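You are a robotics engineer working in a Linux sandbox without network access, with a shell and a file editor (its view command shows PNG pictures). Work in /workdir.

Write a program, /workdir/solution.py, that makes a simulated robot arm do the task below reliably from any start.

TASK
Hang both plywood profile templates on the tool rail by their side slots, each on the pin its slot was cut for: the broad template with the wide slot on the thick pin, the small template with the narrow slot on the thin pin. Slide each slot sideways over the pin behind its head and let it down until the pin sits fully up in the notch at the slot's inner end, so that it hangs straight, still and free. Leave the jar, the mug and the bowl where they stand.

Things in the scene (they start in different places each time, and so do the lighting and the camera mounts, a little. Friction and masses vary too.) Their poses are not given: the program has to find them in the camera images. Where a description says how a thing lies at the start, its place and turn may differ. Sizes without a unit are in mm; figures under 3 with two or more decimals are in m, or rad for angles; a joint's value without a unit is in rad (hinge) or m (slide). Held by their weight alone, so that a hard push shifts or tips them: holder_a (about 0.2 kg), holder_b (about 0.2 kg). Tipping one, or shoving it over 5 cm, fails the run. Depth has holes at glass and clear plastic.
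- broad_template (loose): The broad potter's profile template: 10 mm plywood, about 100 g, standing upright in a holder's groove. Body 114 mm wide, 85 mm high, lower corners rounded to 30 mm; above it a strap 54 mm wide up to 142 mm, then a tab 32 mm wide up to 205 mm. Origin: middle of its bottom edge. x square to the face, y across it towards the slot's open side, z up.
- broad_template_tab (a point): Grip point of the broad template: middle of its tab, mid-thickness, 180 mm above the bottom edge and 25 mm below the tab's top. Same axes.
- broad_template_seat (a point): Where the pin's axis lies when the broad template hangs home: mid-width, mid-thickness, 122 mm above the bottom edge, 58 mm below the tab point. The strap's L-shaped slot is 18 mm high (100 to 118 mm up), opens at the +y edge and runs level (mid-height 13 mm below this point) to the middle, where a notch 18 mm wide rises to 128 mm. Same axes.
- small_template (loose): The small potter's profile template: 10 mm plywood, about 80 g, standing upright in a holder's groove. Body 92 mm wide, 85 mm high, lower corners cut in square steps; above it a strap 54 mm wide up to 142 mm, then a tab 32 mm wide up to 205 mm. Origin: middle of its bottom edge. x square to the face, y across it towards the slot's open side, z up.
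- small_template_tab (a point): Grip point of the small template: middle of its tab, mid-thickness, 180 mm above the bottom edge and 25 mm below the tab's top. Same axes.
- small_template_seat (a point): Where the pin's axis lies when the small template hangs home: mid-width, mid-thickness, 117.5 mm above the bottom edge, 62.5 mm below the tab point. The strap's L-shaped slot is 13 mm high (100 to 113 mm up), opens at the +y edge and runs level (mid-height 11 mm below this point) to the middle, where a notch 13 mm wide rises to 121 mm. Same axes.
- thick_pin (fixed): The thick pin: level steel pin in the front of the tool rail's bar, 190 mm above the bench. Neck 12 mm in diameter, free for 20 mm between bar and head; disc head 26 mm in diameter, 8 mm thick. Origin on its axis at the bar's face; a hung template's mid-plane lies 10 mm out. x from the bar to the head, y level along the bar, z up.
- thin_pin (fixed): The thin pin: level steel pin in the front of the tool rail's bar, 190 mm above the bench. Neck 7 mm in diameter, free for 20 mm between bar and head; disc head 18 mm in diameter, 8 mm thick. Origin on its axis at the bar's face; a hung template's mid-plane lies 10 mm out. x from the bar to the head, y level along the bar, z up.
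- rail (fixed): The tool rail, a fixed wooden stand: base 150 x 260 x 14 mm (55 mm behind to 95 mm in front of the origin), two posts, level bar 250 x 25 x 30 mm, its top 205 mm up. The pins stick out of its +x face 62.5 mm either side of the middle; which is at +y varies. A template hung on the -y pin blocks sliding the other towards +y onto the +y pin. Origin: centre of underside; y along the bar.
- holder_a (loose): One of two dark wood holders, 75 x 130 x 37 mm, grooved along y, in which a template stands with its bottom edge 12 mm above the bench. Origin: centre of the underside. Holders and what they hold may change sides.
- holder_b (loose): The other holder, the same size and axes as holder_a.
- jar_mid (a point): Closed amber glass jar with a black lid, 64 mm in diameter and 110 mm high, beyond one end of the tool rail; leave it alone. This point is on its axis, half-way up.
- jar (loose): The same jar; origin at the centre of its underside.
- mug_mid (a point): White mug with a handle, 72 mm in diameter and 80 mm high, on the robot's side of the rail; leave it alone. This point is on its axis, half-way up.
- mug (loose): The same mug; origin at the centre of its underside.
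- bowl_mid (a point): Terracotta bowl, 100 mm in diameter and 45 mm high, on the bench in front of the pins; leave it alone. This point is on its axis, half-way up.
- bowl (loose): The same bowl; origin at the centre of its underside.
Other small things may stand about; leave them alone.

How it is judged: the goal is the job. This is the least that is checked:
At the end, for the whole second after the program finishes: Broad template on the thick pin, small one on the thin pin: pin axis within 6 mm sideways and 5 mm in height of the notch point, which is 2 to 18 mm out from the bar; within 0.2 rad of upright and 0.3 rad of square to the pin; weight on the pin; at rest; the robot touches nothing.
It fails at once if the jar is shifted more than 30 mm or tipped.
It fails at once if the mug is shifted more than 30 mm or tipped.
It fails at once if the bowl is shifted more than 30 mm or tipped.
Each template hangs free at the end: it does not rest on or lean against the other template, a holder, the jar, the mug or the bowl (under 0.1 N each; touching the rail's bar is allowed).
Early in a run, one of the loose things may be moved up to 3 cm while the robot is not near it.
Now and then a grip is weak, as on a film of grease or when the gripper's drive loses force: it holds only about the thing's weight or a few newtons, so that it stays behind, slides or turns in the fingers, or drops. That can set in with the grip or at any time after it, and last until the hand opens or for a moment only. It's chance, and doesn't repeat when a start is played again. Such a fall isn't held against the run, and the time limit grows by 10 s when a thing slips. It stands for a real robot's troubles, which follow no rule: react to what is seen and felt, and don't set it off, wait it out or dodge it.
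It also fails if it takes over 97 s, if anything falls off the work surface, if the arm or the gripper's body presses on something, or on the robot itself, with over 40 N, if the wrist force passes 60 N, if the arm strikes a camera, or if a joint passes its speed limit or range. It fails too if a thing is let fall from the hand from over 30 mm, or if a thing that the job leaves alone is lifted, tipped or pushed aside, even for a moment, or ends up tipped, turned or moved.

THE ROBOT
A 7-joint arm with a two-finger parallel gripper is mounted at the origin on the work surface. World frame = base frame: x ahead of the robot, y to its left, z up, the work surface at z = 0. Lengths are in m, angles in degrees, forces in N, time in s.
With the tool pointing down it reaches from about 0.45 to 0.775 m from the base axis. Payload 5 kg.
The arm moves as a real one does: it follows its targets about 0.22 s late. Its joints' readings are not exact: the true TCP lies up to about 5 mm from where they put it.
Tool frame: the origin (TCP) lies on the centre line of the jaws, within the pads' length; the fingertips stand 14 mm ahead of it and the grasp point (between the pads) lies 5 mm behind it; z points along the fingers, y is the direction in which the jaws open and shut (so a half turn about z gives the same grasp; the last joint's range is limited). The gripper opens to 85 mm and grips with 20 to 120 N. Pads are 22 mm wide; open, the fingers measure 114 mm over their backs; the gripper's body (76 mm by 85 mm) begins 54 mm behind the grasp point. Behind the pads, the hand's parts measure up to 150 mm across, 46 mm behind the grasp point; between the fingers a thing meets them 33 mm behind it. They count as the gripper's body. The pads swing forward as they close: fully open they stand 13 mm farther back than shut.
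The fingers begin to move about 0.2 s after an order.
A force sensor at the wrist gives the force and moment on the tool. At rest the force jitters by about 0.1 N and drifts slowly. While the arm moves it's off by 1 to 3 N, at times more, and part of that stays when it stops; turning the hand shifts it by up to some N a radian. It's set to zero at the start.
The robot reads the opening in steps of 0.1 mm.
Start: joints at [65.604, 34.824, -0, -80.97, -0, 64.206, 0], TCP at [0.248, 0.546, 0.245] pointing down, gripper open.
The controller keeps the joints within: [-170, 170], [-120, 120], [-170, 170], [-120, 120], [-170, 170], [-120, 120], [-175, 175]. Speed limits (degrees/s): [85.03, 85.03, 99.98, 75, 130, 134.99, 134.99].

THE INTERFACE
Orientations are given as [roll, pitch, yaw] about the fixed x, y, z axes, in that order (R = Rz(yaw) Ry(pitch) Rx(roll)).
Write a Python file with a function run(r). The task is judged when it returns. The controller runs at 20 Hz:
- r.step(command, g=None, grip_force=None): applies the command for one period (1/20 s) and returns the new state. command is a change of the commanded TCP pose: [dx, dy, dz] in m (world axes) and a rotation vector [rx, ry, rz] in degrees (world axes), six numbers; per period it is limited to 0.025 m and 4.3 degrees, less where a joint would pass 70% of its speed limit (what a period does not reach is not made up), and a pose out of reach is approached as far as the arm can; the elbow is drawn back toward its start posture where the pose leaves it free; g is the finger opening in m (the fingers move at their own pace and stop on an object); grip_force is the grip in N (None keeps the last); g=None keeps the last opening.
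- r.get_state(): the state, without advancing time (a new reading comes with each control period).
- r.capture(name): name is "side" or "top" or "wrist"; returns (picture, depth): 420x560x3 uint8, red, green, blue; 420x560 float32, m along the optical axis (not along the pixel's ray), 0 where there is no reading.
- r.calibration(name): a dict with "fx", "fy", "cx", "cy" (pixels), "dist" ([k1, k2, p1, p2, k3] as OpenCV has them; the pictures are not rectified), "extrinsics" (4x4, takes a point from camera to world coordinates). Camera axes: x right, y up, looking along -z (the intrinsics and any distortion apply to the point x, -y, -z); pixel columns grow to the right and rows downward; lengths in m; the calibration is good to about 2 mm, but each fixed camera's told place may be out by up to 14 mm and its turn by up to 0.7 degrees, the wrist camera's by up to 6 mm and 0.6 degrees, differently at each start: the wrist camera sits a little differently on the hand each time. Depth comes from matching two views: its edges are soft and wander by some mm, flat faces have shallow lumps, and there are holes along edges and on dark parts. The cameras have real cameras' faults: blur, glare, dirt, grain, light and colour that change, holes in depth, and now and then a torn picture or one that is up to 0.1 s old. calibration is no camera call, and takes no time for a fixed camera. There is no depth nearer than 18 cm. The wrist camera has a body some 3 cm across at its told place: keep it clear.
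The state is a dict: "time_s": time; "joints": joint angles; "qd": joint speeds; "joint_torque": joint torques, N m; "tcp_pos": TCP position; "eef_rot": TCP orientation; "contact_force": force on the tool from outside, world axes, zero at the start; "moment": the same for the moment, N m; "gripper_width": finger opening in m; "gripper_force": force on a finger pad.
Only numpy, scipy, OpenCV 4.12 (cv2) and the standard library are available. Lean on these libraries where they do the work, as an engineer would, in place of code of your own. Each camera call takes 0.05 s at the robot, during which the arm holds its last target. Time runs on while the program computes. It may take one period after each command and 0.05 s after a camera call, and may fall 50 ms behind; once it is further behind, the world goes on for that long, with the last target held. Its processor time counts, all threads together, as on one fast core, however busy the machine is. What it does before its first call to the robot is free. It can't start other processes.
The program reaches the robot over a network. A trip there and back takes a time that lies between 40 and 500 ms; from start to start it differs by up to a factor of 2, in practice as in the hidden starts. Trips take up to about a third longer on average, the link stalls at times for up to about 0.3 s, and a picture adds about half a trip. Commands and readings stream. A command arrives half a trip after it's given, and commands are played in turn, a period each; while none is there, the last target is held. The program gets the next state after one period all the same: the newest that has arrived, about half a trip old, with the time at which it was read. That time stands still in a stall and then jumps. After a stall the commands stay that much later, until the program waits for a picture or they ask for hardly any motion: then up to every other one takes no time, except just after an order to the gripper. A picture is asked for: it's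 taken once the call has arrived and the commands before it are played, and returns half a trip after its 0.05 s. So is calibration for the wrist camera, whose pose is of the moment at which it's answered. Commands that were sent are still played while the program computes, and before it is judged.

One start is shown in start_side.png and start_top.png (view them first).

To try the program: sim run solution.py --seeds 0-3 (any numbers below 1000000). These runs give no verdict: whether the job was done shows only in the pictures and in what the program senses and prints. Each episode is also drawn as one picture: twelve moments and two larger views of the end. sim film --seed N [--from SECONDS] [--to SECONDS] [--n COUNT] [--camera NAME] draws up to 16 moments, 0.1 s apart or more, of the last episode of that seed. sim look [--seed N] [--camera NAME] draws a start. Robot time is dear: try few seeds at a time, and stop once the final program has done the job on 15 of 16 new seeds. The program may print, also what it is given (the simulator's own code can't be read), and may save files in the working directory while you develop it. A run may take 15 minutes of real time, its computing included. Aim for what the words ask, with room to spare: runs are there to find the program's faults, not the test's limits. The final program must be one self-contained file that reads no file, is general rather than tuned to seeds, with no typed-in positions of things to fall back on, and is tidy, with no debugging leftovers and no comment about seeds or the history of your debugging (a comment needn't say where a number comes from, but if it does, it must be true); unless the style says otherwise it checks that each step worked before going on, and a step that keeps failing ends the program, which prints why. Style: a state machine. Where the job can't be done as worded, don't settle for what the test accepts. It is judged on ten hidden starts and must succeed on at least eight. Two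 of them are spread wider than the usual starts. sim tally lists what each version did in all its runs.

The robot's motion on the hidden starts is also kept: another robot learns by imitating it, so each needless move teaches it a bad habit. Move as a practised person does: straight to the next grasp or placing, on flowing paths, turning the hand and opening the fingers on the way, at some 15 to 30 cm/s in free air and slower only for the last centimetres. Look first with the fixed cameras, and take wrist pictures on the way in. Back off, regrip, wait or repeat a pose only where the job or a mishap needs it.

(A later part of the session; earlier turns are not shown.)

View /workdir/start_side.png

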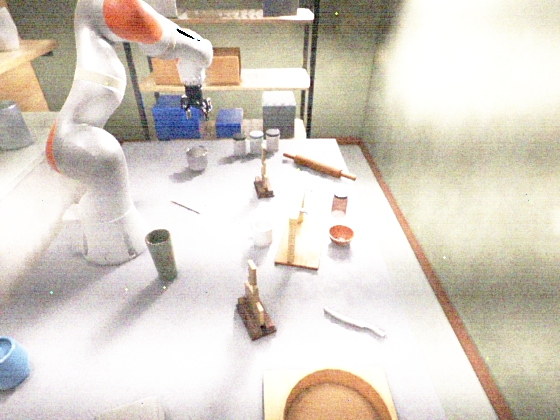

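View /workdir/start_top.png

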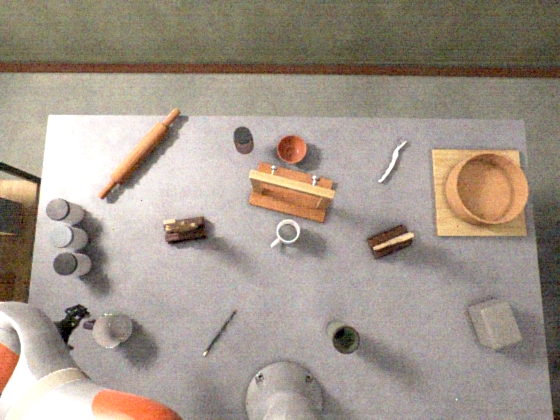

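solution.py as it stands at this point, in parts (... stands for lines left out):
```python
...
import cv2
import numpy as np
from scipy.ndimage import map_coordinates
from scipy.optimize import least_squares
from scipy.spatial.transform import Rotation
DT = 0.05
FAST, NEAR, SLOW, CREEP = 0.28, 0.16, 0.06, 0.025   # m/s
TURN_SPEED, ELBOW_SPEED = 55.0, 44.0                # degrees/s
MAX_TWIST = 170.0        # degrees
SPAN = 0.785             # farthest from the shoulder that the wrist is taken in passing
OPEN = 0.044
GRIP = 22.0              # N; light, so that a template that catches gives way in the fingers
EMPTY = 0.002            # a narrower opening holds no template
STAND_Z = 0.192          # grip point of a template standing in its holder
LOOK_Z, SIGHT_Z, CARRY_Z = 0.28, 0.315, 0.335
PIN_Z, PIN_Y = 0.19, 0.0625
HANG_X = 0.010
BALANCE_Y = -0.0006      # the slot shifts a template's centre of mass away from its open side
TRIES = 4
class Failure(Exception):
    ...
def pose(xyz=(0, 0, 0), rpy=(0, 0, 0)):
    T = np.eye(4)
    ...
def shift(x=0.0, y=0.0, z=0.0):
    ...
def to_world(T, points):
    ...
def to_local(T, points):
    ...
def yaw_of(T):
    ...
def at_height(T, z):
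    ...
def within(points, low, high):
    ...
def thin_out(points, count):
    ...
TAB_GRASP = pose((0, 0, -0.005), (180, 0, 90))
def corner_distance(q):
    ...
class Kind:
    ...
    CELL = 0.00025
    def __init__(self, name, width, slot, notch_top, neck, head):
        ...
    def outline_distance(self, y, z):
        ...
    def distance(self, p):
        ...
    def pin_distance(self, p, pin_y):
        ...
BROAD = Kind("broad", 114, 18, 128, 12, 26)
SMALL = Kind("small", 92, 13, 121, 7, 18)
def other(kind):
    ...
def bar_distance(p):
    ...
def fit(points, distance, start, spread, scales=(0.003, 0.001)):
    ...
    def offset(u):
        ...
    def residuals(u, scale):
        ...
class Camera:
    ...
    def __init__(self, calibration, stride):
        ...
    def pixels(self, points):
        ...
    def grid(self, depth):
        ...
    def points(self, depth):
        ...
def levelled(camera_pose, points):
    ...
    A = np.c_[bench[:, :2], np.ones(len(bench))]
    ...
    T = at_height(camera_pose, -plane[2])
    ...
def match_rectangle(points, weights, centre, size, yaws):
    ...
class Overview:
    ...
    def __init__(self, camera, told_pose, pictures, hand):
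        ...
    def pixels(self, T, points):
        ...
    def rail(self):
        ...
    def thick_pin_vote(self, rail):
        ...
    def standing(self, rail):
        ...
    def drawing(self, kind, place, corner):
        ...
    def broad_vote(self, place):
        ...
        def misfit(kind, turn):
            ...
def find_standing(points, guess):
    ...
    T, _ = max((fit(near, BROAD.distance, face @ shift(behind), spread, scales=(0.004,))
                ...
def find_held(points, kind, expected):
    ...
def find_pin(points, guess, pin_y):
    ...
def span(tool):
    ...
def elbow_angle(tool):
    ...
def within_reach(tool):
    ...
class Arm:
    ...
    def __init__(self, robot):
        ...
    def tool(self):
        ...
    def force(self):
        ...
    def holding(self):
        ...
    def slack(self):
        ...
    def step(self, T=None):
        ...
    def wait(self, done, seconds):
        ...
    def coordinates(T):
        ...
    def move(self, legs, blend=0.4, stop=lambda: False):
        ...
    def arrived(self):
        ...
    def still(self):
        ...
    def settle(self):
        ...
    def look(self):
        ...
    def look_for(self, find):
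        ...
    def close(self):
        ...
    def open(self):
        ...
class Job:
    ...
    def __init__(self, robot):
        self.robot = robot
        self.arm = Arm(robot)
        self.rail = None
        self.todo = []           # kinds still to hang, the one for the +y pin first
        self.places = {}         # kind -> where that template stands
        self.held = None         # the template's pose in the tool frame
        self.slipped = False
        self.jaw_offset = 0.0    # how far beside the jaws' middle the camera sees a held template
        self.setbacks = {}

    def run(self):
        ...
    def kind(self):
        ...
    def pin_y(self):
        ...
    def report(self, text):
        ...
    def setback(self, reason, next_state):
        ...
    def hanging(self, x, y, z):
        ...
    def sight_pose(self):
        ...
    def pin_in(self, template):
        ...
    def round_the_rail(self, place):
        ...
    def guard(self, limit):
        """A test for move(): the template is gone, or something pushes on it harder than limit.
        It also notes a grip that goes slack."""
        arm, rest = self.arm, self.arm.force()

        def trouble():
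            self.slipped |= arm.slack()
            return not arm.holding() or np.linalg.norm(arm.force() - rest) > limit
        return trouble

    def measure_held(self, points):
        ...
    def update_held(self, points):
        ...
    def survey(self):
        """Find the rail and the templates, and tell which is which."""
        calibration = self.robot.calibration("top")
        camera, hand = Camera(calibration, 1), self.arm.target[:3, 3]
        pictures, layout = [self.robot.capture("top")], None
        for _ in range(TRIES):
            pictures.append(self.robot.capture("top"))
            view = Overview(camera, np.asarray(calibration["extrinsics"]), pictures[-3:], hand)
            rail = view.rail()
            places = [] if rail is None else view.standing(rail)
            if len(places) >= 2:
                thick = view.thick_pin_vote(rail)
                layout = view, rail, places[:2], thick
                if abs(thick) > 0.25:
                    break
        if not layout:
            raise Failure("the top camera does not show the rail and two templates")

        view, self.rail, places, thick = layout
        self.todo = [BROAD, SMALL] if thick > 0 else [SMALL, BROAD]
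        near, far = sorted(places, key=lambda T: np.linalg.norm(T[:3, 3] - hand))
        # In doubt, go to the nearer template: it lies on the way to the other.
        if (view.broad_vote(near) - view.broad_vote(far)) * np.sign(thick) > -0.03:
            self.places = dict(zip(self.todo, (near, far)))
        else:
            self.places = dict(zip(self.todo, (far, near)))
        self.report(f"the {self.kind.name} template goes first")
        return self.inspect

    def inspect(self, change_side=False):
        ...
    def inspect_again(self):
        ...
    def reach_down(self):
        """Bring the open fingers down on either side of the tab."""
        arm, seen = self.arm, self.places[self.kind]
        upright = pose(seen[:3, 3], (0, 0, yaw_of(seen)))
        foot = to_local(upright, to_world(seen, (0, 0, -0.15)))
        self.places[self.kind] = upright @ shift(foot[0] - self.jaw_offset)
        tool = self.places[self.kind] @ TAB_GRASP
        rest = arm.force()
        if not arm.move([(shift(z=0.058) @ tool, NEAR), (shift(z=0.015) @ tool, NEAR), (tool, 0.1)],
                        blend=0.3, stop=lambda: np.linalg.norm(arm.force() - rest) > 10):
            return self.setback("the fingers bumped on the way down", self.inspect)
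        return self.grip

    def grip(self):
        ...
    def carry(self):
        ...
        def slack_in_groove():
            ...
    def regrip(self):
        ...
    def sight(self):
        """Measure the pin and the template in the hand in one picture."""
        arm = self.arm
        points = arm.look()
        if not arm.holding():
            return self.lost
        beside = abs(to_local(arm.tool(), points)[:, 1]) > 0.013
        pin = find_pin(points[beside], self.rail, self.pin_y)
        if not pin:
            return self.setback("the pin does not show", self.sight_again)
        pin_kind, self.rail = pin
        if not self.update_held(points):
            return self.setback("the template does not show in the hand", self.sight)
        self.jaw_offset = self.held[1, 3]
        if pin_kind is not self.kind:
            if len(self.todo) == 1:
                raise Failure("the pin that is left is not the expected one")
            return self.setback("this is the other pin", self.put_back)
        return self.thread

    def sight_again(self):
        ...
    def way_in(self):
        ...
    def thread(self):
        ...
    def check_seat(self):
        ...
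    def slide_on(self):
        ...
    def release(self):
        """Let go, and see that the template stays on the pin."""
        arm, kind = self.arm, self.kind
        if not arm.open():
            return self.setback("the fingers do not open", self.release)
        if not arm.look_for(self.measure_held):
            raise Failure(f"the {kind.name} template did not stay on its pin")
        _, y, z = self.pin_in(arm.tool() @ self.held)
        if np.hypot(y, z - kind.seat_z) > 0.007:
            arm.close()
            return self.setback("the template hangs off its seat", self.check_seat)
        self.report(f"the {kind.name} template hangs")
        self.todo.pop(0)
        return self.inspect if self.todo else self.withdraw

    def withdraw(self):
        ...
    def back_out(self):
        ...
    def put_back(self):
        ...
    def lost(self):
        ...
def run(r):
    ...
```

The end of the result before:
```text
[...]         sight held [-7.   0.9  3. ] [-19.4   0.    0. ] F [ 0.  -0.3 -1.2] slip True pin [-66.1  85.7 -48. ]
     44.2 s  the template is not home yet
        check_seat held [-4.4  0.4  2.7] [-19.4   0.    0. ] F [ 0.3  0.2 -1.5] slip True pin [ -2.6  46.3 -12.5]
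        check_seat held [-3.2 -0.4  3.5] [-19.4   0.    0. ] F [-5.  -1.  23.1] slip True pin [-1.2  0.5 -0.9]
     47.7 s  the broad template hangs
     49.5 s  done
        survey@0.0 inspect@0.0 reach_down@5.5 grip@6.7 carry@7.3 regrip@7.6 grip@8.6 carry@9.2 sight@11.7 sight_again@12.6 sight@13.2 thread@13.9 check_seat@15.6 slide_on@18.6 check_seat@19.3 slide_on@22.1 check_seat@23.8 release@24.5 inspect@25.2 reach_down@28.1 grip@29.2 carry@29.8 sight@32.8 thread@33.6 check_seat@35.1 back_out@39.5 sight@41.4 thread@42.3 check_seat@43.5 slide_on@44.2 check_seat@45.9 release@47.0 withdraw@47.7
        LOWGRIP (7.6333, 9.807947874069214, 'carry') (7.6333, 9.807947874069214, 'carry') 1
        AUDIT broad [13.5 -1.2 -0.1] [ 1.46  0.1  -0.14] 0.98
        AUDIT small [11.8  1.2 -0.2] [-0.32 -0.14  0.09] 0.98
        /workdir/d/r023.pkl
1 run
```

```bash
cd /workdir; python3 - <<'E'
s=open('solution.py').read()
def rep(a,b):
    global s
    assert s.count(a)==1,a
    s=s.replace(a,b)
rep('''        """A test for move(): the template is gone, or something pushes on it harder than limit.
        It also notes a grip that goes slack."""
        arm, rest = self.arm, self.arm.force()
''','''        """A test for move(): the template is gone, or the push on it has grown by limit.
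        It also notes a grip that goes slack."""
        arm = self.arm
        limit += np.linalg.norm(arm.force() - self.free_force)
''')
rep("return not arm.holding() or np.linalg.norm(arm.force() - rest) > limit","return not arm.holding() or np.linalg.norm(arm.force() - self.free_force) > limit")
rep("        self.setbacks = {}\n","        self.free_force = None   # the force reading when the hand last stood free\n        self.setbacks = {}\n")
rep("        rest = arm.force()\n        if not arm.move([(shift(z=0.058)","        rest = self.free_force = arm.force()\n        if not arm.move([(shift(z=0.058)")
rep("        beside = abs(","        self.free_force = arm.force()\n        beside = abs(")
rep('''        self.jaw_offset = self.held[1, 3]
''','''        if self.slipped:
            self.report("the grip has given way on the way here")
        self.jaw_offset = self.held[1, 3]
''')
rep('''        self.report(f"the {kind.name} template hangs")''','''        self.report(f"the {kind.name} template hangs, its pin {1000 * off_seat:.1f} mm from the seat")''')
rep('''        if np.hypot(y, z - kind.seat_z) > 0.007:''','''        off_seat = np.hypot(y, z - kind.seat_z)
        if off_seat > 0.006:''')
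rep('''        self.report(f"the {self.kind.name} template goes first")''','''        self.report(f"the {self.kind.name} template goes first, on the +y pin")''')
open('solution.py','w').write(s)
E
sed -n '1,/^class Arm/p' solution.py; awk 'length>112' solution.py; sim run solution.py --seeds 100-107 | grep -v 'printed'
```

```text
"""Hang two slotted plywood templates on their pins.

The top camera gives the layout and the order of work. Every fine pose comes from fitting
the known shapes to the wrist camera's depth. The pin and the template in the hand are
measured in one picture, so the errors of the camera mount and of the joints cancel.

Poses are 4x4 matrices, lengths are in m. A template's frame has its origin at the grip
point. The rail's frame has its origin on the bar's face, midway between the pins' axes.
"""
import cv2
import numpy as np
from scipy.ndimage import map_coordinates
from scipy.optimize import least_squares
from scipy.spatial.transform import Rotation

DT = 0.05
FAST, NEAR, SLOW, CREEP = 0.28, 0.16, 0.06, 0.025   # m/s
TURN_SPEED, ELBOW_SPEED = 55.0, 44.0                # degrees/s
MAX_TWIST = 170.0        # degrees
SPAN = 0.785             # farthest from the shoulder that the wrist is taken in passing
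OPEN = 0.044
GRIP = 22.0              # N; light, so that a template that catches gives way in the fingers
EMPTY = 0.002            # a narrower opening holds no template
STAND_Z = 0.192          # grip point of a template standing in its holder
LOOK_Z, SIGHT_Z, CARRY_Z = 0.28, 0.315, 0.335
PIN_Z, PIN_Y = 0.19, 0.0625
HANG_X = 0.010
BALANCE_Y = -0.0006      # the slot shifts a template's centre of mass away from its open side
TRIES = 4


class Failure(Exception):
    """The job cannot go on."""


# ---------------------------------------------------------------- geometry

def pose(xyz=(0, 0, 0), rpy=(0, 0, 0)):
    T = np.eye(4)
    T[:3, :3] = Rotation.from_euler("xyz", rpy, degrees=True).as_matrix()
    T[:3, 3] = xyz
    return T


def shift(x=0.0, y=0.0, z=0.0):
    return pose((x, y, z))


def to_world(T, points):
    return np.asarray(points) @ T[:3, :3].T + T[:3, 3]


def to_local(T, points):
    return (np.asarray(points) - T[:3, 3]) @ T[:3, :3]


def yaw_of(T):
    return np.degrees(np.arctan2(T[1, 0], T[0, 0]))


def at_height(T, z):
    return shift(z=z - T[2, 3]) @ T


def within(points, low, high):
    return np.all((points > low) & (points < high), axis=-1)


def thin_out(points, count):
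    return points[::max(1, len(points) // count)]


# The tool on a template's tab: jaws on the faces, camera on the slot's open side.
TAB_GRASP = pose((0, 0, -0.005), (180, 0, 90))


# ---------------------------------------------------------------- shapes

def corner_distance(q):
    """Signed distance to an intersection of slabs, from the distances to each (last axis)."""
    return np.linalg.norm(np.maximum(q, 0), axis=-1) + np.minimum(q.max(axis=-1), 0)


class Kind:
    """A template and the pin it belongs on. Sizes are given in mm, from the bottom edge."""
    CELL = 0.00025

    def __init__(self, name, width, slot, notch_top, neck, head):
        self.name = name
        self.half_width = width / 2000
        self.neck_radius, self.head_radius = neck / 2000, head / 2000
        self.slot_z = (100 + slot / 2 - 180) / 1000
        self.seat_z = (notch_top - neck / 2 - 180) / 1000
        self.entry_y = 0.027 + self.head_radius + 0.006
        y, z = np.meshgrid(np.arange(-120, 120, 0.25) + 0.125, np.arange(-60, 260, 0.25) + 0.125,
                           indexing="ij")
        half = np.select([z < 0, z < 85, z < 142, z < 205], [0, width / 2, 27, 16], 0)
        cut = (z > 100) & (y > -slot / 2) & (z < np.where(y < slot / 2, notch_top, 100 + slot))
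        wood = ((abs(y) < half) & ~cut).astype(np.uint8)
        outside, inside = (cv2.distanceTransform(m, cv2.DIST_L2, cv2.DIST_MASK_PRECISE)
                           for m in (1 - wood, wood))
        self.field = np.where(wood, 0.5 - inside, outside - 0.5) * self.CELL

    def outline_distance(self, y, z):
        cells = [(y + 0.12) / self.CELL - 0.5, (z + 0.24) / self.CELL - 0.5]
        return map_coordinates(self.field, cells, order=1, mode="nearest")

    def distance(self, p):
        return corner_distance(np.c_[abs(p[:, 0]) - 0.005, self.outline_distance(p[:, 1], p[:, 2])])

    def pin_distance(self, p, pin_y):
        radius = np.hypot(p[:, 1] - pin_y, p[:, 2])
        neck = corner_distance(np.c_[abs(p[:, 0] - 0.010) - 0.012, radius - self.neck_radius])
        head = corner_distance(np.c_[abs(p[:, 0] - 0.024) - 0.004, radius - self.head_radius])
        return np.minimum(neck, head)


BROAD = Kind("broad", 114, 18, 128, 12, 26)
SMALL = Kind("small", 92, 13, 121, 7, 18)


def other(kind):
    return SMALL if kind is BROAD else BROAD


def bar_distance(p):
    return corner_distance(abs(p - (-0.0125, 0, 0)) - (0.0125, 0.125, 0.015))


def fit(points, distance, start, spread, scales=(0.003, 0.001)):
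    """Robust fit of a shape. spread is the doubt in start along and about its own axes
    (m, degrees; 0 holds an axis). Returns the pose and the share of points on the shape."""
    spread = np.asarray(spread, float)
    free = spread > 0
    points = to_local(start, thin_out(points, 700))

    def offset(u):
        step, T = np.zeros(6), np.eye(4)
        step[free] = u * spread[free]
        T[:3, :3], T[:3, 3] = cv2.Rodrigues(np.radians(step[3:]))[0], step[:3]
        return T

    def residuals(u, scale):
        d = distance(to_local(offset(u), points)) / scale
        return np.r_[np.sign(d) * np.sqrt(np.log1p(d * d) * 200 / len(d)), u]

    u = np.zeros(free.sum())
    for scale in scales:
        u = least_squares(residuals, u, args=(scale,), method="lm", ftol=1e-3, max_nfev=90).x
    return start @ offset(u), np.mean(abs(distance(to_local(offset(u), points))) < 0.0018)


# ---------------------------------------------------------------- perception

class Camera:
    """Turns depth pictures into points."""

    def __init__(self, calibration, stride):
        c = calibration
        K = np.array([[c["fx"], 0, c["cx"]], [0, c["fy"], c["cy"]], [0, 0, 1]])
        pixels = np.dstack(np.meshgrid(np.arange(0, 560, stride), np.arange(0, 420, stride)))
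        xy = cv2.undistortPoints(pixels.reshape(-1, 1, 2).astype(np.float32), K,
                                 np.asarray(c["dist"], float)).reshape(pixels.shape)
        self.rays = np.dstack([xy[..., 0], -xy[..., 1], -np.ones(xy.shape[:2])])
        self.stride, self.K, self.dist = stride, K, np.asarray(c["dist"], float)

    def pixels(self, points):
        """Where camera-frame points show in the picture."""
        xy = points[..., :2] * (1, -1) / -points[..., 2:]
        r2 = np.sum(xy * xy, axis=-1, keepdims=True)
        k1, k2, _, _, k3 = self.dist
        xy = xy * (1 + r2 * (k1 + r2 * (k2 + r2 * k3)))
        return (xy * self.K.diagonal()[:2] + self.K[:2, 2]).astype(np.float32)

    def grid(self, depth):
        return self.rays * depth[::self.stride, ::self.stride, None]

    def points(self, depth):
        """Camera-frame points, without those smeared across a jump in depth."""
        box = np.ones((3, 3), np.uint8)
        jump = cv2.dilate(depth, box) - cv2.erode(np.where(depth > 0, depth, np.float32(9)), box)
        good = (depth > 0) & (jump < 0.015)
        return self.grid(depth)[good[::self.stride, ::self.stride]]


def levelled(camera_pose, points):
    """The camera's pose, corrected so that the bench it sees is level and at z = 0."""
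    bench = to_world(camera_pose, thin_out(points, 8000))
    bench = bench[within(bench, (0.15, -0.6, -0.04), (0.8, 0.6, 0.04))] - camera_pose[:3, 3]
    if len(bench) < 500:
        return camera_pose
    A = np.c_[bench[:, :2], np.ones(len(bench))]
    plane = np.array([0, 0, np.median(bench[:, 2])])
    for band in (0.015, 0.008, 0.005):
        flat = abs(A @ plane - bench[:, 2]) < band
        plane = np.linalg.lstsq(A[flat], bench[flat, 2], rcond=None)[0]
    T = at_height(camera_pose, -plane[2])
    T[:3, :3] = Rotation.from_rotvec([-plane[1], plane[0], 0]).as_matrix() @ T[:3, :3]
    return T


def match_rectangle(points, weights, centre, size, yaws):
    """Level rectangle (x, y size) within 0.3 m of centre that covers the most weight: (pose, weight)."""
    cell, cells = 0.003, 200
    box = np.round(np.array(size) / cell).astype(int) | 1
    best = None, -np.inf
    for yaw in yaws:
        T = pose((centre[0], centre[1], 0), (0, 0, yaw))
        i, j = np.clip(np.round(to_local(T, points)[:, :2] / cell) + cells // 2, 0, cells - 1).astype(int).T
        grid = np.bincount(i * cells + j, weights, cells * cells).reshape(cells, cells).astype(np.float32)
        cover = cv2.blur(cv2.boxFilter(grid, -1, (int(box[1]), int(box[0])), normalize=False), (5, 3))
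        _, weight, _, (j, i) = cv2.minMaxLoc(cover)
        if weight > best[1]:
            best = T @ shift((i - cells // 2) * cell, (j - cells // 2) * cell), weight
    return best


class Overview:
    """The bench as the top camera sees it in a few pictures, good to a centimetre or two."""

    def __init__(self, camera, told_pose, pictures, hand):
        self.camera = camera
        self.colour = np.mean([p[0] for p in pictures], axis=0, dtype=np.float32)
        depths = np.array([p[1] for p in pictures])
        depth = depths.sum(axis=0) / np.maximum((depths > 0).sum(axis=0), 1).astype(np.float32)
        grid = camera.grid(depth)
        self.pose = levelled(told_pose, grid[depth > 0])
        xyz = to_world(self.pose, grid)
        self.raised = np.mean((depths == 0) | (xyz[..., 2] > 0.08), axis=0, dtype=np.float32)
        points = xyz[(depth > 0) & within(xyz, (0.2, -0.7, -0.02), (0.85, 0.7, 0.23))]
        radius, from_hand = np.hypot(*points[:, :2].T), np.hypot(*(points - hand)[:, :2].T)
        self.points = points[(radius > 0.35) & (radius < 0.85) & (from_hand > 0.09)]

    def pixels(self, T, points):
        return self.camera.pixels(to_local(self.pose, to_world(T, points)))

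    def rail(self):
        """The rail's pose: its bar is the one long thing at that height."""
        high = self.points[self.points[:, 2] > 0.18]
        if len(high) < 200:
            return None
        ones, size = np.ones(len(high)), (0.022, 0.24)
        T, _ = match_rectangle(high, ones, np.median(high, axis=0), size, range(-60, 61, 6))
        T, count = match_rectangle(high, ones, T[:3, 3], size, yaw_of(T) + np.arange(-4, 5))
        return T @ shift(0.0125, 0, PIN_Z) if count > 200 else None

    def thick_pin_vote(self, rail):
        """Positive if the pin at +y looks the larger, in depth and against the wood's colour."""
        y, x = np.meshgrid(np.arange(-0.1, 0.1001, 0.002), np.arange(0.008, 0.038, 0.002))
        uv = self.pixels(rail, np.dstack([x, y, np.full(x.shape, 0.005)]))
        red, _, blue = cv2.split(self.colour)
        vote = 0.0
        for picture in (self.raised, (blue - red) / (blue + red + 1)):
            strip = cv2.remap(picture, uv, None, cv2.INTER_LINEAR)
            along = np.maximum(strip - np.median(strip, axis=1, keepdims=True), 0).sum(axis=0)
            along = np.convolve(along, np.ones(17), "same")
            plus, minus = (along[abs(y[0] - pin_y) < 0.016].max() for pin_y in (PIN_Y, -PIN_Y))
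            vote += np.log((plus + 1e-3) / (minus + 1e-3))
        return vote

    def standing(self, rail):
        """Poses of the templates that stand in holders, the clearest first."""
        points = self.points[~within(to_local(rail, self.points), (-0.05, -0.15, -1), (0.045, 0.15, 1))]
        tall, found = points[points[:, 2] > 0.13], []
        while len(tall) > 4:
            top = tall[np.argmax(tall[:, 2])]
            apart = np.hypot(*(tall - top)[:, :2].T) > 0.08
            near = points[np.hypot(*(points - top)[:, :2].T) < 0.12]
            weights = np.select([near[:, 2] < 0.018, near[:, 2] < 0.05], [-1.0, 1.0], 0.3)
            if np.sum(~apart) > 4:
                T, weight = match_rectangle(near, weights, top, (0.066, 0.13), range(-80, 81, 4))
                if weight > 120 and np.hypot(*(T[:3, 3] - top)[:2]) < 0.05:
                    found.append((weight, at_height(T, STAND_Z)))
            tall = tall[apart]
        return [T for _, T in sorted(found, key=lambda f: -f[0])]

    def drawing(self, kind, place, corner):
        """Picture of a template and its holder at twice the camera's scale, from the given pixel on:
        0 bench, 1 holder, 2 to 4 the template's face, edges and tops."""
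        labels = np.zeros((160, 160), np.uint8)
        eye = to_local(place, self.pose[:3, 3])
        blocks = [(0.034, 0.065, -0.192, -0.155), (0.005, kind.half_width, -0.155, -0.095),
                  (0.005, 0.027, -0.095, -0.038), (0.005, 0.016, -0.038, 0.025)]
        for n, (x, y, low, high) in enumerate(blocks):
            corners = np.stack(np.meshgrid((-x, x), (-y, y), (low, high), indexing="ij"), axis=-1)
            uv = np.round((self.pixels(place, corners) - corner) * 16).astype(np.int32)
            for axis in range(3):
                face = np.take(uv, int(eye[axis] > 0), axis).reshape(4, 2)[[0, 1, 3, 2]]
                cv2.fillConvexPoly(labels, face, 2 + axis if n else 1, shift=3)
        return labels

    def broad_vote(self, place):
        """Positive if the broad template explains the picture at place better than the small one.
        Each is drawn, given a free colour for each label, and shifted and turned to match."""
        corner = self.pixels(place, np.array([0, 0, -0.11])) - 40
        patch = cv2.getRectSubPix(self.colour, (90, 90), tuple(float(c) for c in corner + 39.25))
        patch = cv2.resize(np.sqrt(patch), None, fx=2, fy=2).reshape(-1, 3)
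        outline = (self.drawing(BROAD, place, corner) > 1).astype(np.uint8)
        v, u = np.nonzero(cv2.dilate(outline, np.ones((9, 9), np.uint8)))
        shifts = np.add.outer(np.arange(5, 16) * 180, np.arange(3, 18)).ravel()
        colours = patch[np.add.outer(v * 180 + u, shifts)].reshape(len(u), -1)
        energy = np.sum(colours * colours, axis=0)

        def misfit(kind, turn):
            labels = self.drawing(kind, place @ pose(rpy=(0, 0, turn)), corner)[v, u]
            masks = np.float32(labels == np.unique(labels)[:, None])
            explained = np.sum((masks @ colours) ** 2 / masks.sum(axis=1, keepdims=True), axis=0)
            return (energy - explained).reshape(-1, 3).sum(axis=1).min()

        small, broad = (min(misfit(kind, turn) for turn in range(-6, 7, 2)) for kind in (SMALL, BROAD))
        return np.log(small / broad)


def find_standing(points, guess):
    """(kind, pose) of the template standing near the guess, or None."""
    p = to_local(guess, points)
    tab = points[within(p, (-0.07, -0.08, -0.045), (0.07, 0.08, 0.032))]
    if len(tab) < 60:
        return None
    centre = np.median(tab, axis=0)
    near = points[(np.hypot(*(points - centre)[:, :2].T) < 0.075)
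                  & (points[:, 2] > 0.046) & (points[:, 2] < 0.225)]
    start = pose((centre[0], centre[1], STAND_Z), (0, 0, yaw_of(guess)))
    x, y, _ = to_local(start, thin_out(near, 400)).T
    turn, out = np.meshgrid(np.radians(np.arange(-30, 31, 2)), np.arange(-0.012, 0.0121, 0.002))
    off_plane = np.cos(turn)[..., None] * x + np.sin(turn)[..., None] * y - out[..., None]
    best = np.argmin(np.minimum(abs(off_plane), 0.007).sum(axis=-1))
    face = start @ pose(rpy=(0, 0, np.degrees(turn.flat[best]))) @ shift(out.flat[best])
    near = near[abs(to_local(face, near)[:, 0]) < 0.018]
    spread = (0.02, 0.02, 0.005, 1, 3, 10)
    T, _ = max((fit(near, BROAD.distance, face @ shift(behind), spread, scales=(0.004,))
                for behind in (-0.004, 0.004)), key=lambda f: f[1])

    p = to_local(T, near)
    p = p[abs(p[:, 0]) < 0.007]
    body = abs(p[p[:, 2] < -0.092, 1])
    if len(body) < 60:
        return None
    kind = BROAD if np.percentile(body, 98) > 0.0505 else SMALL
    (plus, under_plus), (minus, under_minus) = (
        [np.sum(within(p, (-1, y - 0.006, z - 0.004), (1, y + 0.006, z + 0.004))) for z in (-0.073, -0.087)]
        for y in (0.017, -0.017))
    if min(under_plus, under_minus) > 9 and plus > 0.75 * under_plus and minus < 0.3 * under_minus:
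        # Solid at +y and open at -y: the slot faces the other way.
        T = T @ pose(rpy=(0, 0, 180))
    T, share = fit(near, kind.distance, T, spread, scales=(0.001,))
    return (kind, T) if share > 0.7 else None


def find_held(points, kind, expected):
    """Pose of a template that was last known at expected, and may have slid or turned in
    the plane of its face since. Returns (pose, whether it moved), or None."""
    p = to_local(expected, points)
    keep = within(p, (-0.012, -0.13, -0.15), (0.012, 0.13, 0.0))
    keep[keep] = kind.outline_distance(p[keep, 1], p[keep, 2]) < 0.04
    if keep.sum() < 60:
        return None
    points = points[keep]
    same, same_share = fit(points, kind.distance, expected, (0.004, 0.004, 0.004, 0, 0, 0))
    if np.linalg.norm(to_local(expected, same[:3, 3])[1:]) > 0.003:
        same_share = 0
    if same_share > 0.8:
        return same, False

    _, y, z = thin_out(p[keep], 120).T
    turn, slide = np.meshgrid(np.radians(np.arange(-35, 36, 1.0)), np.arange(-0.046, 0.021, 0.002))
    c, s = np.cos(turn)[..., None], np.sin(turn)[..., None]
    misses = abs(kind.outline_distance(c * y + s * z, c * z - s * y - slide[..., None]))
    best = np.argmin(np.minimum(misses, 0.005).mean(axis=-1))
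    start = expected @ pose(rpy=(np.degrees(turn.flat[best]), 0, 0)) @ shift(z=slide.flat[best])
    T, share = fit(points, kind.distance, start, (0.004, 0.003, 0.01, 5, 0, 0))
    if same_share > max(0.5, share - 0.15):
        return same, False
    return (T, True) if share > 0.7 else None


def find_pin(points, guess, pin_y):
    """(kind of the pin at pin_y, the rail's pose), or None."""
    p = to_local(guess, points)
    top = p[within(p, (-0.06, -0.14, 0.010), (0.035, 0.14, 0.022))]
    if len(top) < 300:
        return None
    start = guess @ shift(np.median(top[:, 0]) + 0.0125, 0, np.median(top[:, 2]) - 0.015)
    bar = points[within(to_local(start, points), (-0.035, -0.10, -0.013), (0.010, 0.10, 0.02))]
    if len(bar) < 300:
        return None
    rail, share = fit(bar, bar_distance, start, (0.01, 0, 0.005, 0, 0, 4))

    p = to_local(rail, points)
    on_pin = within(p, (0.004, pin_y - 0.045, -0.008), (0.031, pin_y + 0.045, 0.016))
    if share < 0.7 or on_pin.sum() < 30:
        return None
    start = rail @ shift(y=np.median(p[on_pin, 1]) - pin_y)
    fits = [(kind, *fit(points[on_pin], lambda q: kind.pin_distance(q, pin_y), start,
                        (0.0003, 0.005, 0.0003, 0, 0, 0), scales=(0.001,)))
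            for kind in (BROAD, SMALL)]
    kind, rail, share = max(fits, key=lambda f: f[2])
    return (kind, rail) if share > 0.6 else None


# ---------------------------------------------------------------- motion

def span(tool):
    """Distance from the arm's shoulder to its wrist."""
    return np.linalg.norm(to_world(tool, (0, 0, -0.285)) - (0, 0, 0.36))


def elbow_angle(tool):
    cosine = (span(tool) ** 2 - 0.42 ** 2 - 0.40 ** 2) / (2 * 0.42 * 0.40)
    return np.degrees(np.arccos(np.clip(cosine, -1, 1)))


def within_reach(tool):
    """The same place, with the fingers leaning outward as far as is needed to reach it."""
    x, y, _ = tool[:3, 3]
    axis, T = np.array([y, -x, 0]) / np.hypot(x, y), tool.copy()
    for lean in range(0, 36):
        T[:3, :3] = Rotation.from_rotvec(axis * lean, degrees=True).as_matrix() @ tool[:3, :3]
        if span(T) < SPAN:
            return T
    raise Failure("a place on the way is out of reach")


class Arm:
            legs[:0] = [(self.hanging(HANG_X, mouth, z), SLOW), (self.hanging(HANG_X, mouth, kind.slot_z), SLOW)]
seed 100: ran (28.09 s, 0.05 s of it while the program computed)
  peaks (forces smoothed over 0.04 s; joint_speed as a share of its limit): {'wrist_N': 6.94, 'joint_speed': 0.57}
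      0.0 s  the broad template goes first, on the +y pin
     12.9 s  the broad template hangs, its pin 1.0 mm from the seat
     25.2 s  the small template hangs, its pin 0.8 mm from the seat
     26.6 s  done
seed 101: ran (29.76 s, 0.11 s of it while the program computed)
  peaks (forces smoothed over 0.04 s; joint_speed as a share of its limit): {'wrist_N': 7.21, 'joint_speed': 0.56}
      0.0 s  the broad template goes first, on the +y pin
     13.5 s  the broad template hangs, its pin 1.5 mm from the seat
     26.8 s  the small template hangs, its pin 2.2 mm from the seat
     28.2 s  done
seed 102: ran (29.68 s, 0.12 s of it while the program computed)
  peaks (forces smoothed over 0.04 s; joint_speed as a share of its limit): {'wrist_N': 11.87, 'joint_speed': 0.41}
      0.0 s  the broad template goes first, on the +y pin
     15.1 s  the broad template hangs, its pin 0.9 mm from the seat
     26.8 s  the small template hangs, its pin 1.2 mm from the seat
     28.2 s  done
seed 103: ran (31.09 s, 0.05 s of it while the program computed)
  peaks (forces smoothed over 0.04 s; joint_speed as a share of its limit): {'wrist_N': 3.97, 'joint_speed': 0.55}
      0.0 s  the small template goes first, on the +y pin
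     14.9 s  the small template hangs, its pin 0.6 mm from the seat
     28.2 s  the broad template hangs, its pin 0.9 mm from the seat
     29.6 s  done
seed 104: ran (29.75 s, 0.05 s of it while the program computed)
  peaks (forces smoothed over 0.04 s; joint_speed as a share of its limit): {'wrist_N': 14.3, 'joint_speed': 0.58}
      0.0 s  the small template goes first, on the +y pin
     14.2 s  the small template hangs, its pin 0.7 mm from the seat
     26.9 s  the broad template hangs, its pin 0.7 mm from the seat
     28.3 s  done
seed 105: ran (30.72 s, 0.1 s of it while the program computed)
  peaks (forces smoothed over 0.04 s; joint_speed as a share of its limit): {'wrist_N': 11.04, 'joint_speed': 0.57}
      0.0 s  the small template goes first, on the +y pin
     14.8 s  the small template hangs, its pin 1.5 mm from the seat
     27.7 s  the broad template hangs, its pin 1.2 mm from the seat
     29.2 s  done
seed 106: ran (33.27 s)
  peaks (forces smoothed over 0.04 s; joint_speed as a share of its limit): {'wrist_N': 6.11, 'joint_speed': 0.57}
      0.0 s  the small template goes first, on the +y pin
     15.8 s  the small template hangs, its pin 0.6 mm from the seat
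     30.3 s  the broad template hangs, its pin 0.7 mm from the seat
     31.8 s  done
seed 107: ran (26.97 s, 0.12 s of it while the program computed)
  peaks (forces smoothed over 0.04 s; joint_speed as a share of its limit): {'wrist_N': 9.33, 'joint_speed': 0.43}
      0.0 s  the small template goes first, on the +y pin
     11.5 s  the small template hangs, its pin 1.8 mm from the seat
     24.1 s  the broad template hangs, its pin 1.0 mm from the seat
     25.5 s  done
seed 100 drawn, picture: /workdir/pics/film_42_100.png
seed 101 drawn, picture: /workdir/pics/film_42_101.png
seed 102 drawn, picture: /workdir/pics/film_42_102.png
seed 103 drawn, picture: /workdir/pics/film_42_103.png
seed 104 drawn, picture: /workdir/pics/film_42_104.png
seed 105 drawn, picture: /workdir/pics/film_42_105.png
seed 106 drawn, picture: /workdir/pics/film_42_106.png
seed 107 drawn, picture: /workdir/pics/film_42_107.png
8 run
```

```bash
cd /workdir; sim run solution.py --seeds 108-115 | grep -v 'printed\|drawn'; python3 - <<'E'
import cv2,glob,numpy as np
A=[]
for s in range(100,116):
    im=cv2.imread(sorted(glob.glob(f'pics/film_*_{s}.png'))[-1]); 
    a=np.hstack([cv2.resize(im[675:,150:450],(200,300)),cv2.resize(im[450:675,900:][40:200,70:230],(300,300),interpolation=cv2.INTER_CUBIC)]); cv2.putText(a,str(s),(5,20),0,.7,(0,255,255),2); A.append(a)
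cv2.imwrite('m.png',np.vstack([np.hstack(A[i:i+4]) for i in range(0,16,4)]))
E
```

View /workdir/m.png

```text
seed 108: ran (31.07 s)
  peaks (forces smoothed over 0.04 s; joint_speed as a share of its limit): {'wrist_N': 9.64, 'joint_speed': 0.57}
      0.0 s  the broad template goes first, on the +y pin
     15.7 s  the broad template hangs, its pin 1.1 mm from the seat
     28.1 s  the small template hangs, its pin 0.8 mm from the seat
     29.6 s  done
seed 109: ran (30.03 s, 0.17 s of it while the program computed)
  peaks (forces smoothed over 0.04 s; joint_speed as a share of its limit): {'wrist_N': 10.31, 'joint_speed': 0.4}
      0.0 s  the broad template goes first, on the +y pin
     14.8 s  the broad template hangs, its pin 0.4 mm from the seat
     27.1 s  the small template hangs, its pin 0.6 mm from the seat
     28.6 s  done
seed 110: ran (25.57 s)
  peaks (forces smoothed over 0.04 s; joint_speed as a share of its limit): {'wrist_N': 5.95, 'joint_speed': 0.57}
      0.0 s  the small template goes first, on the +y pin
     11.6 s  the small template hangs, its pin 0.8 mm from the seat
     22.7 s  the broad template hangs, its pin 0.7 mm from the seat
     24.1 s  done
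seed 111: ran (33.43 s, 0.13 s of it while the program computed)
  peaks (forces smoothed over 0.04 s; joint_speed as a share of its limit): {'wrist_N': 6.44, 'joint_speed': 0.47}
      0.0 s  the broad template goes first, on the +y pin
      8.2 s  the grip is slack
     17.3 s  the broad template hangs, its pin 0.7 mm from the seat
     30.4 s  the small template hangs, its pin 1.3 mm from the seat
     31.9 s  done
seed 112: ran (29.37 s, 0.13 s of it while the program computed)
  peaks (forces smoothed over 0.04 s; joint_speed as a share of its limit): {'wrist_N': 16.73, 'joint_speed': 0.52}
      0.0 s  the small template goes first, on the +y pin
     14.2 s  the small template hangs, its pin 1.1 mm from the seat
     26.5 s  the broad template hangs, its pin 1.2 mm from the seat
     27.9 s  done
seed 113: stopped at 24.85 s: the force at the wrist passed 60 N (24.85 s, 0.11 s of it while the program computed)
  peaks (forces smoothed over 0.04 s; joint_speed as a share of its limit): {'wrist_N': 60.08, 'joint_speed': 0.49}
      0.0 s  the broad template goes first, on the +y pin
     12.4 s  the broad template hangs, its pin 1.1 mm from the seat
     22.4 s  the template is not home yet
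seed 114: ran (34.2 s, 0.2 s of it while the program computed)
  peaks (forces smoothed over 0.04 s; joint_speed as a share of its limit): {'wrist_N': 11.42, 'joint_speed': 0.56}
      0.0 s  the broad template goes first, on the +y pin
      3.2 s  this is the other template
     16.5 s  the broad template hangs, its pin 1.0 mm from the seat
     21.6 s  the grip is slack
     31.2 s  the small template hangs, its pin 0.8 mm from the seat
     32.7 s  done
seed 115: ran (25.49 s, 0.07 s of it while the program computed)
  peaks (forces smoothed over 0.04 s; joint_speed as a share of its limit): {'wrist_N': 10.13, 'joint_speed': 0.58}
      0.0 s  the broad template goes first, on the +y pin
     11.6 s  the broad template hangs, its pin 0.5 mm from the seat
     22.7 s  the small template hangs, its pin 0.7 mm from the seat
     24.1 s  done
8 run
```

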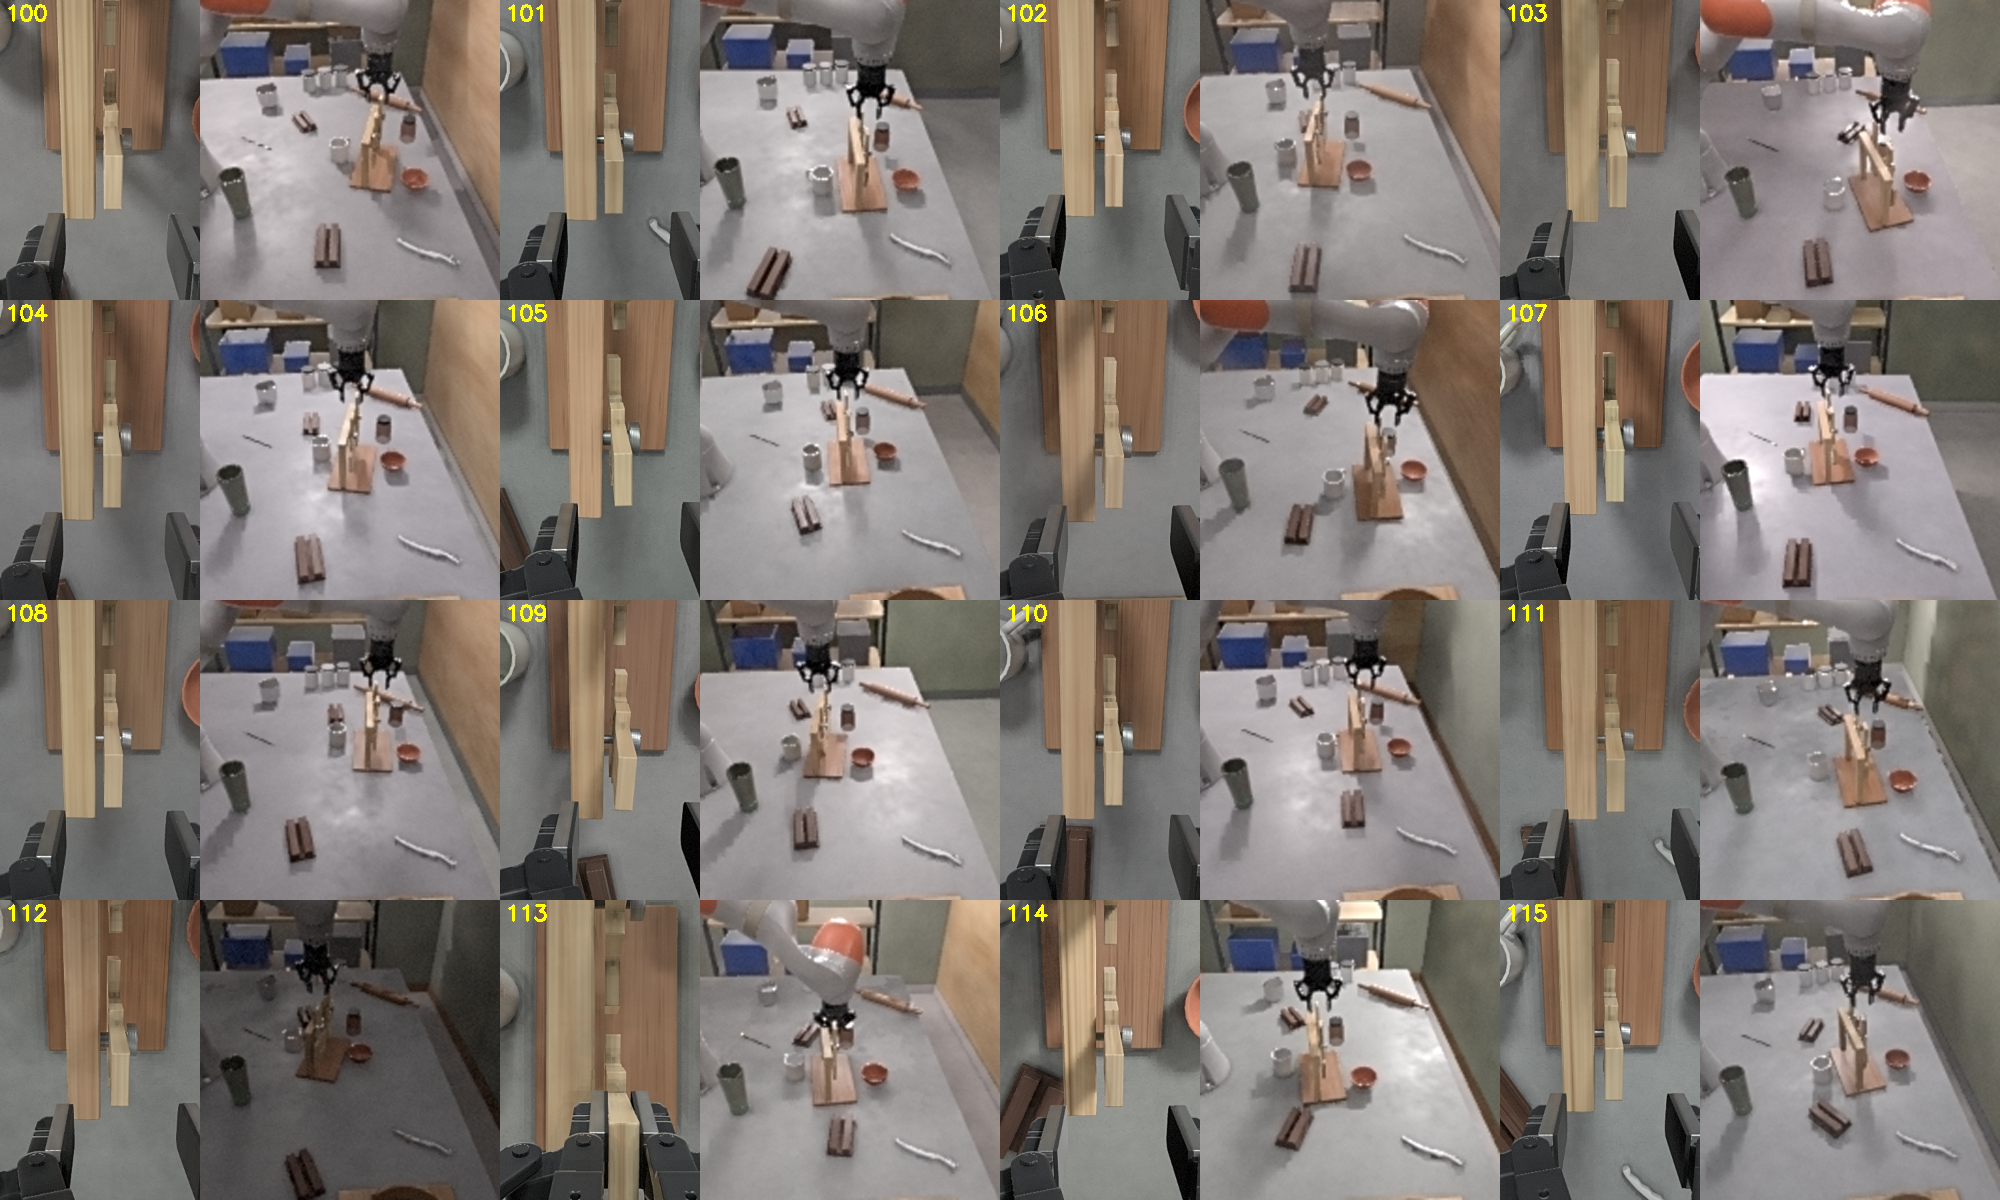

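```bash
cd /workdir; sim film --seed 113 --from 19.2 --to 24.8 --n 16 --camera wrist; sim film --seed 113 --from 19.2 --to 24.8 --n 16 --camera side
```

```text
picture: /workdir/pics/part_2_113.png
picture: /workdir/pics/part_3_113.png
```

View /workdir/pics/part_2_113.png

View /workdir/pics/part_3_113.png

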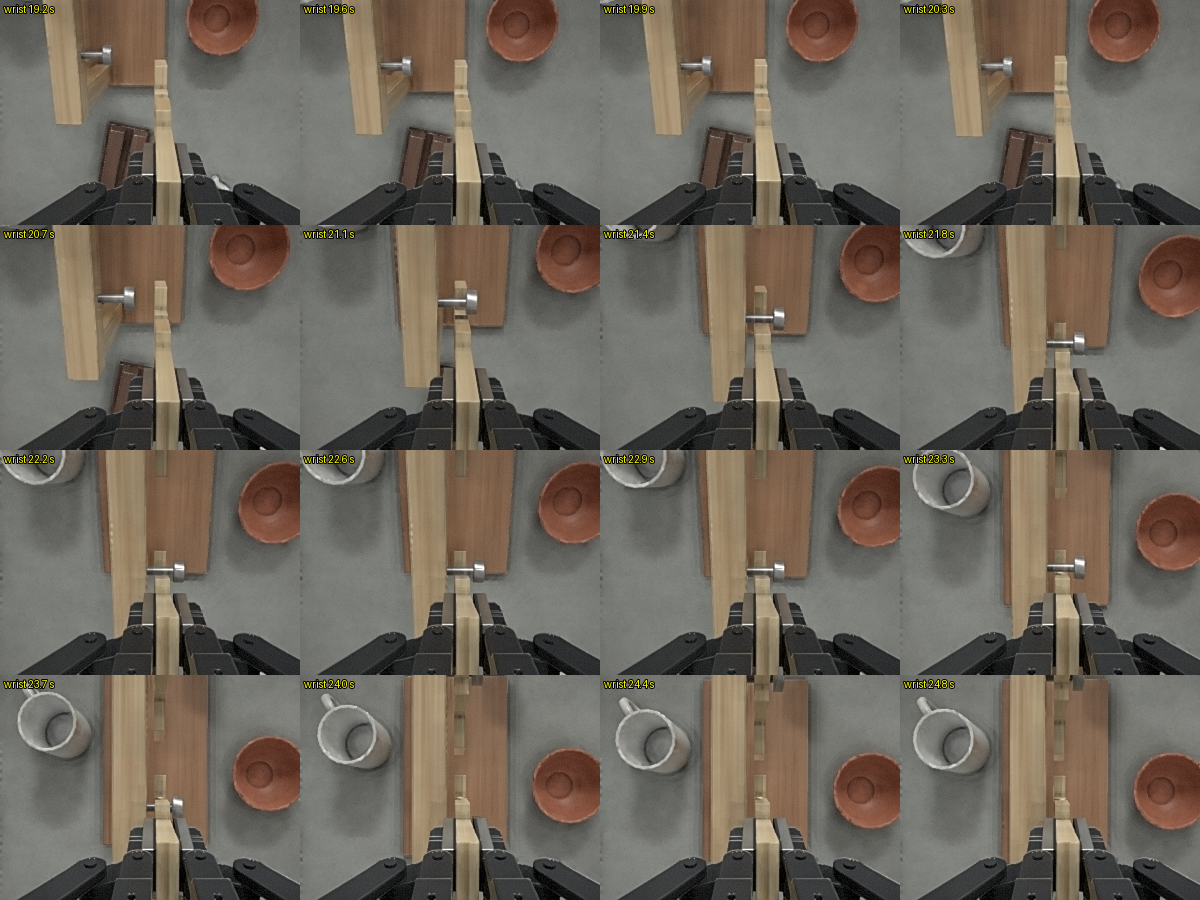

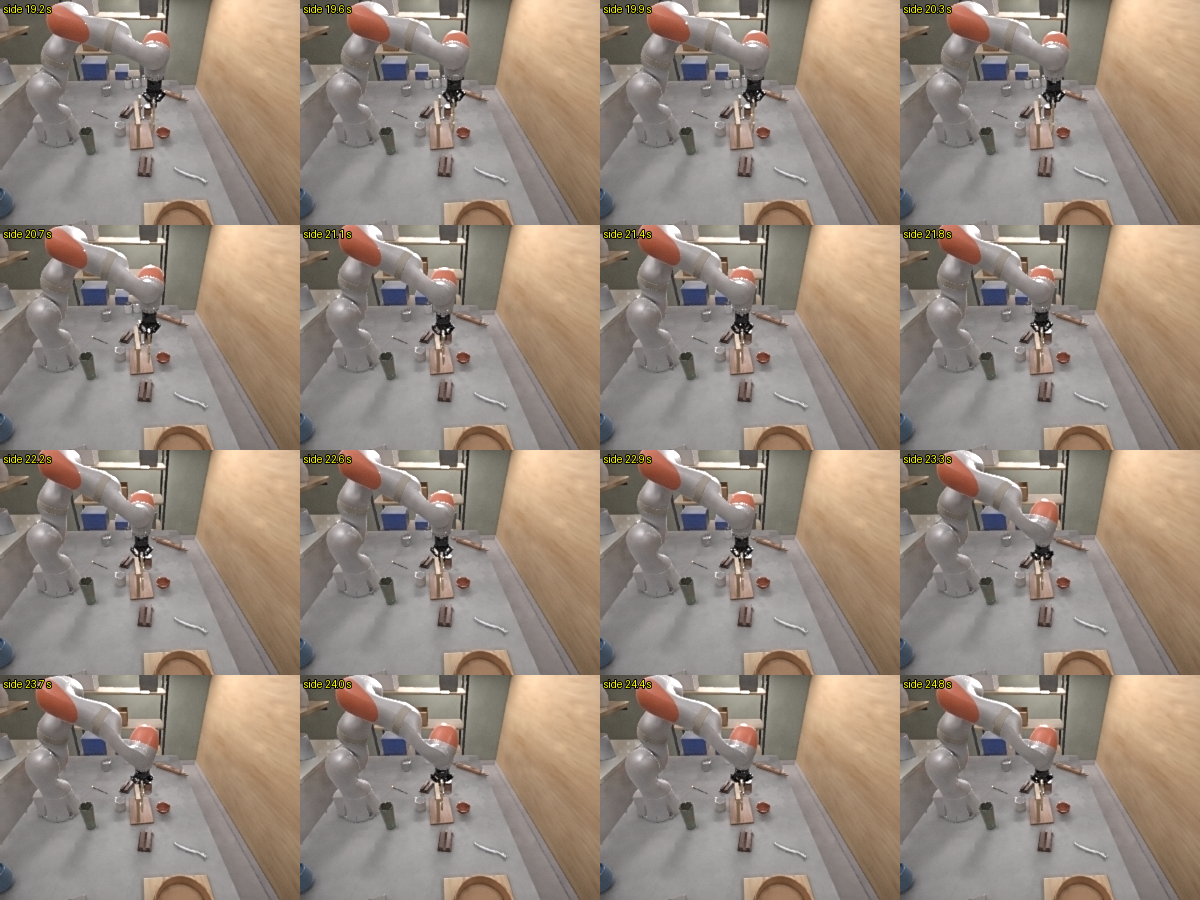

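```bash
cd /workdir; sim tally | tail -30; grep -n "open(\|pickle\|seed" solution.py
```

```text
versions 1-2: 7 runs
version 3, dev.py: 2 runs, on seeds 0-1; peak wrist force 9 N, highest fall 0 mm, largest shift of a thing to be left alone 3 mm
version 4, dev.py: 4 runs, on seeds 2-5; peak wrist force 64 N, highest fall 0 mm, largest shift of a thing to be left alone 0 mm
version 5, dev.py: 4 runs, on seeds 2-5; peak wrist force 10 N, highest fall 0 mm, largest shift of a thing to be left alone 0 mm
version 6, dev.py: 10 runs, on seeds 10-19; peak wrist force 16 N, highest fall 0 mm, largest shift of a thing to be left alone 5 mm
version 7, dev.py: 1 runs, on seeds 18; peak wrist force 8 N, highest fall 0 mm, largest shift of a thing to be left alone 0 mm
version 8, dev.py: 1 runs, on seeds 2; peak wrist force 10 N, highest fall 0 mm, largest shift of a thing to be left alone 0 mm
version 9, dev.py: 1 runs, on seeds 2; peak wrist force 12 N, highest fall 51 mm, largest shift of a thing to be left alone 17 mm
version 10, dev.py: 1 runs, on seeds 2; peak wrist force 11 N, highest fall 0 mm, largest shift of a thing to be left alone 0 mm
version 11, dev.py: 1 runs, on seeds 3; peak wrist force 11 N, highest fall 0 mm, largest shift of a thing to be left alone 0 mm
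version 12, dev.py: 1 runs, on seeds 17; peak wrist force 10 N, highest fall 0 mm, largest shift of a thing to be left alone 24 mm
version 13, dev.py: 1 runs, on seeds 16; peak wrist force 28 N, highest fall 0 mm, largest shift of a thing to be left alone 0 mm
version 14, solution.py as it stands: 16 runs, on seeds 100-115; peak wrist force 60 N, highest fall 0 mm, largest shift of a thing to be left alone 5 mm
523:    def open(self):
703:        arm.open()
728:        self.arm.open()
811:        if not arm.open():
857:        arm.open()
```

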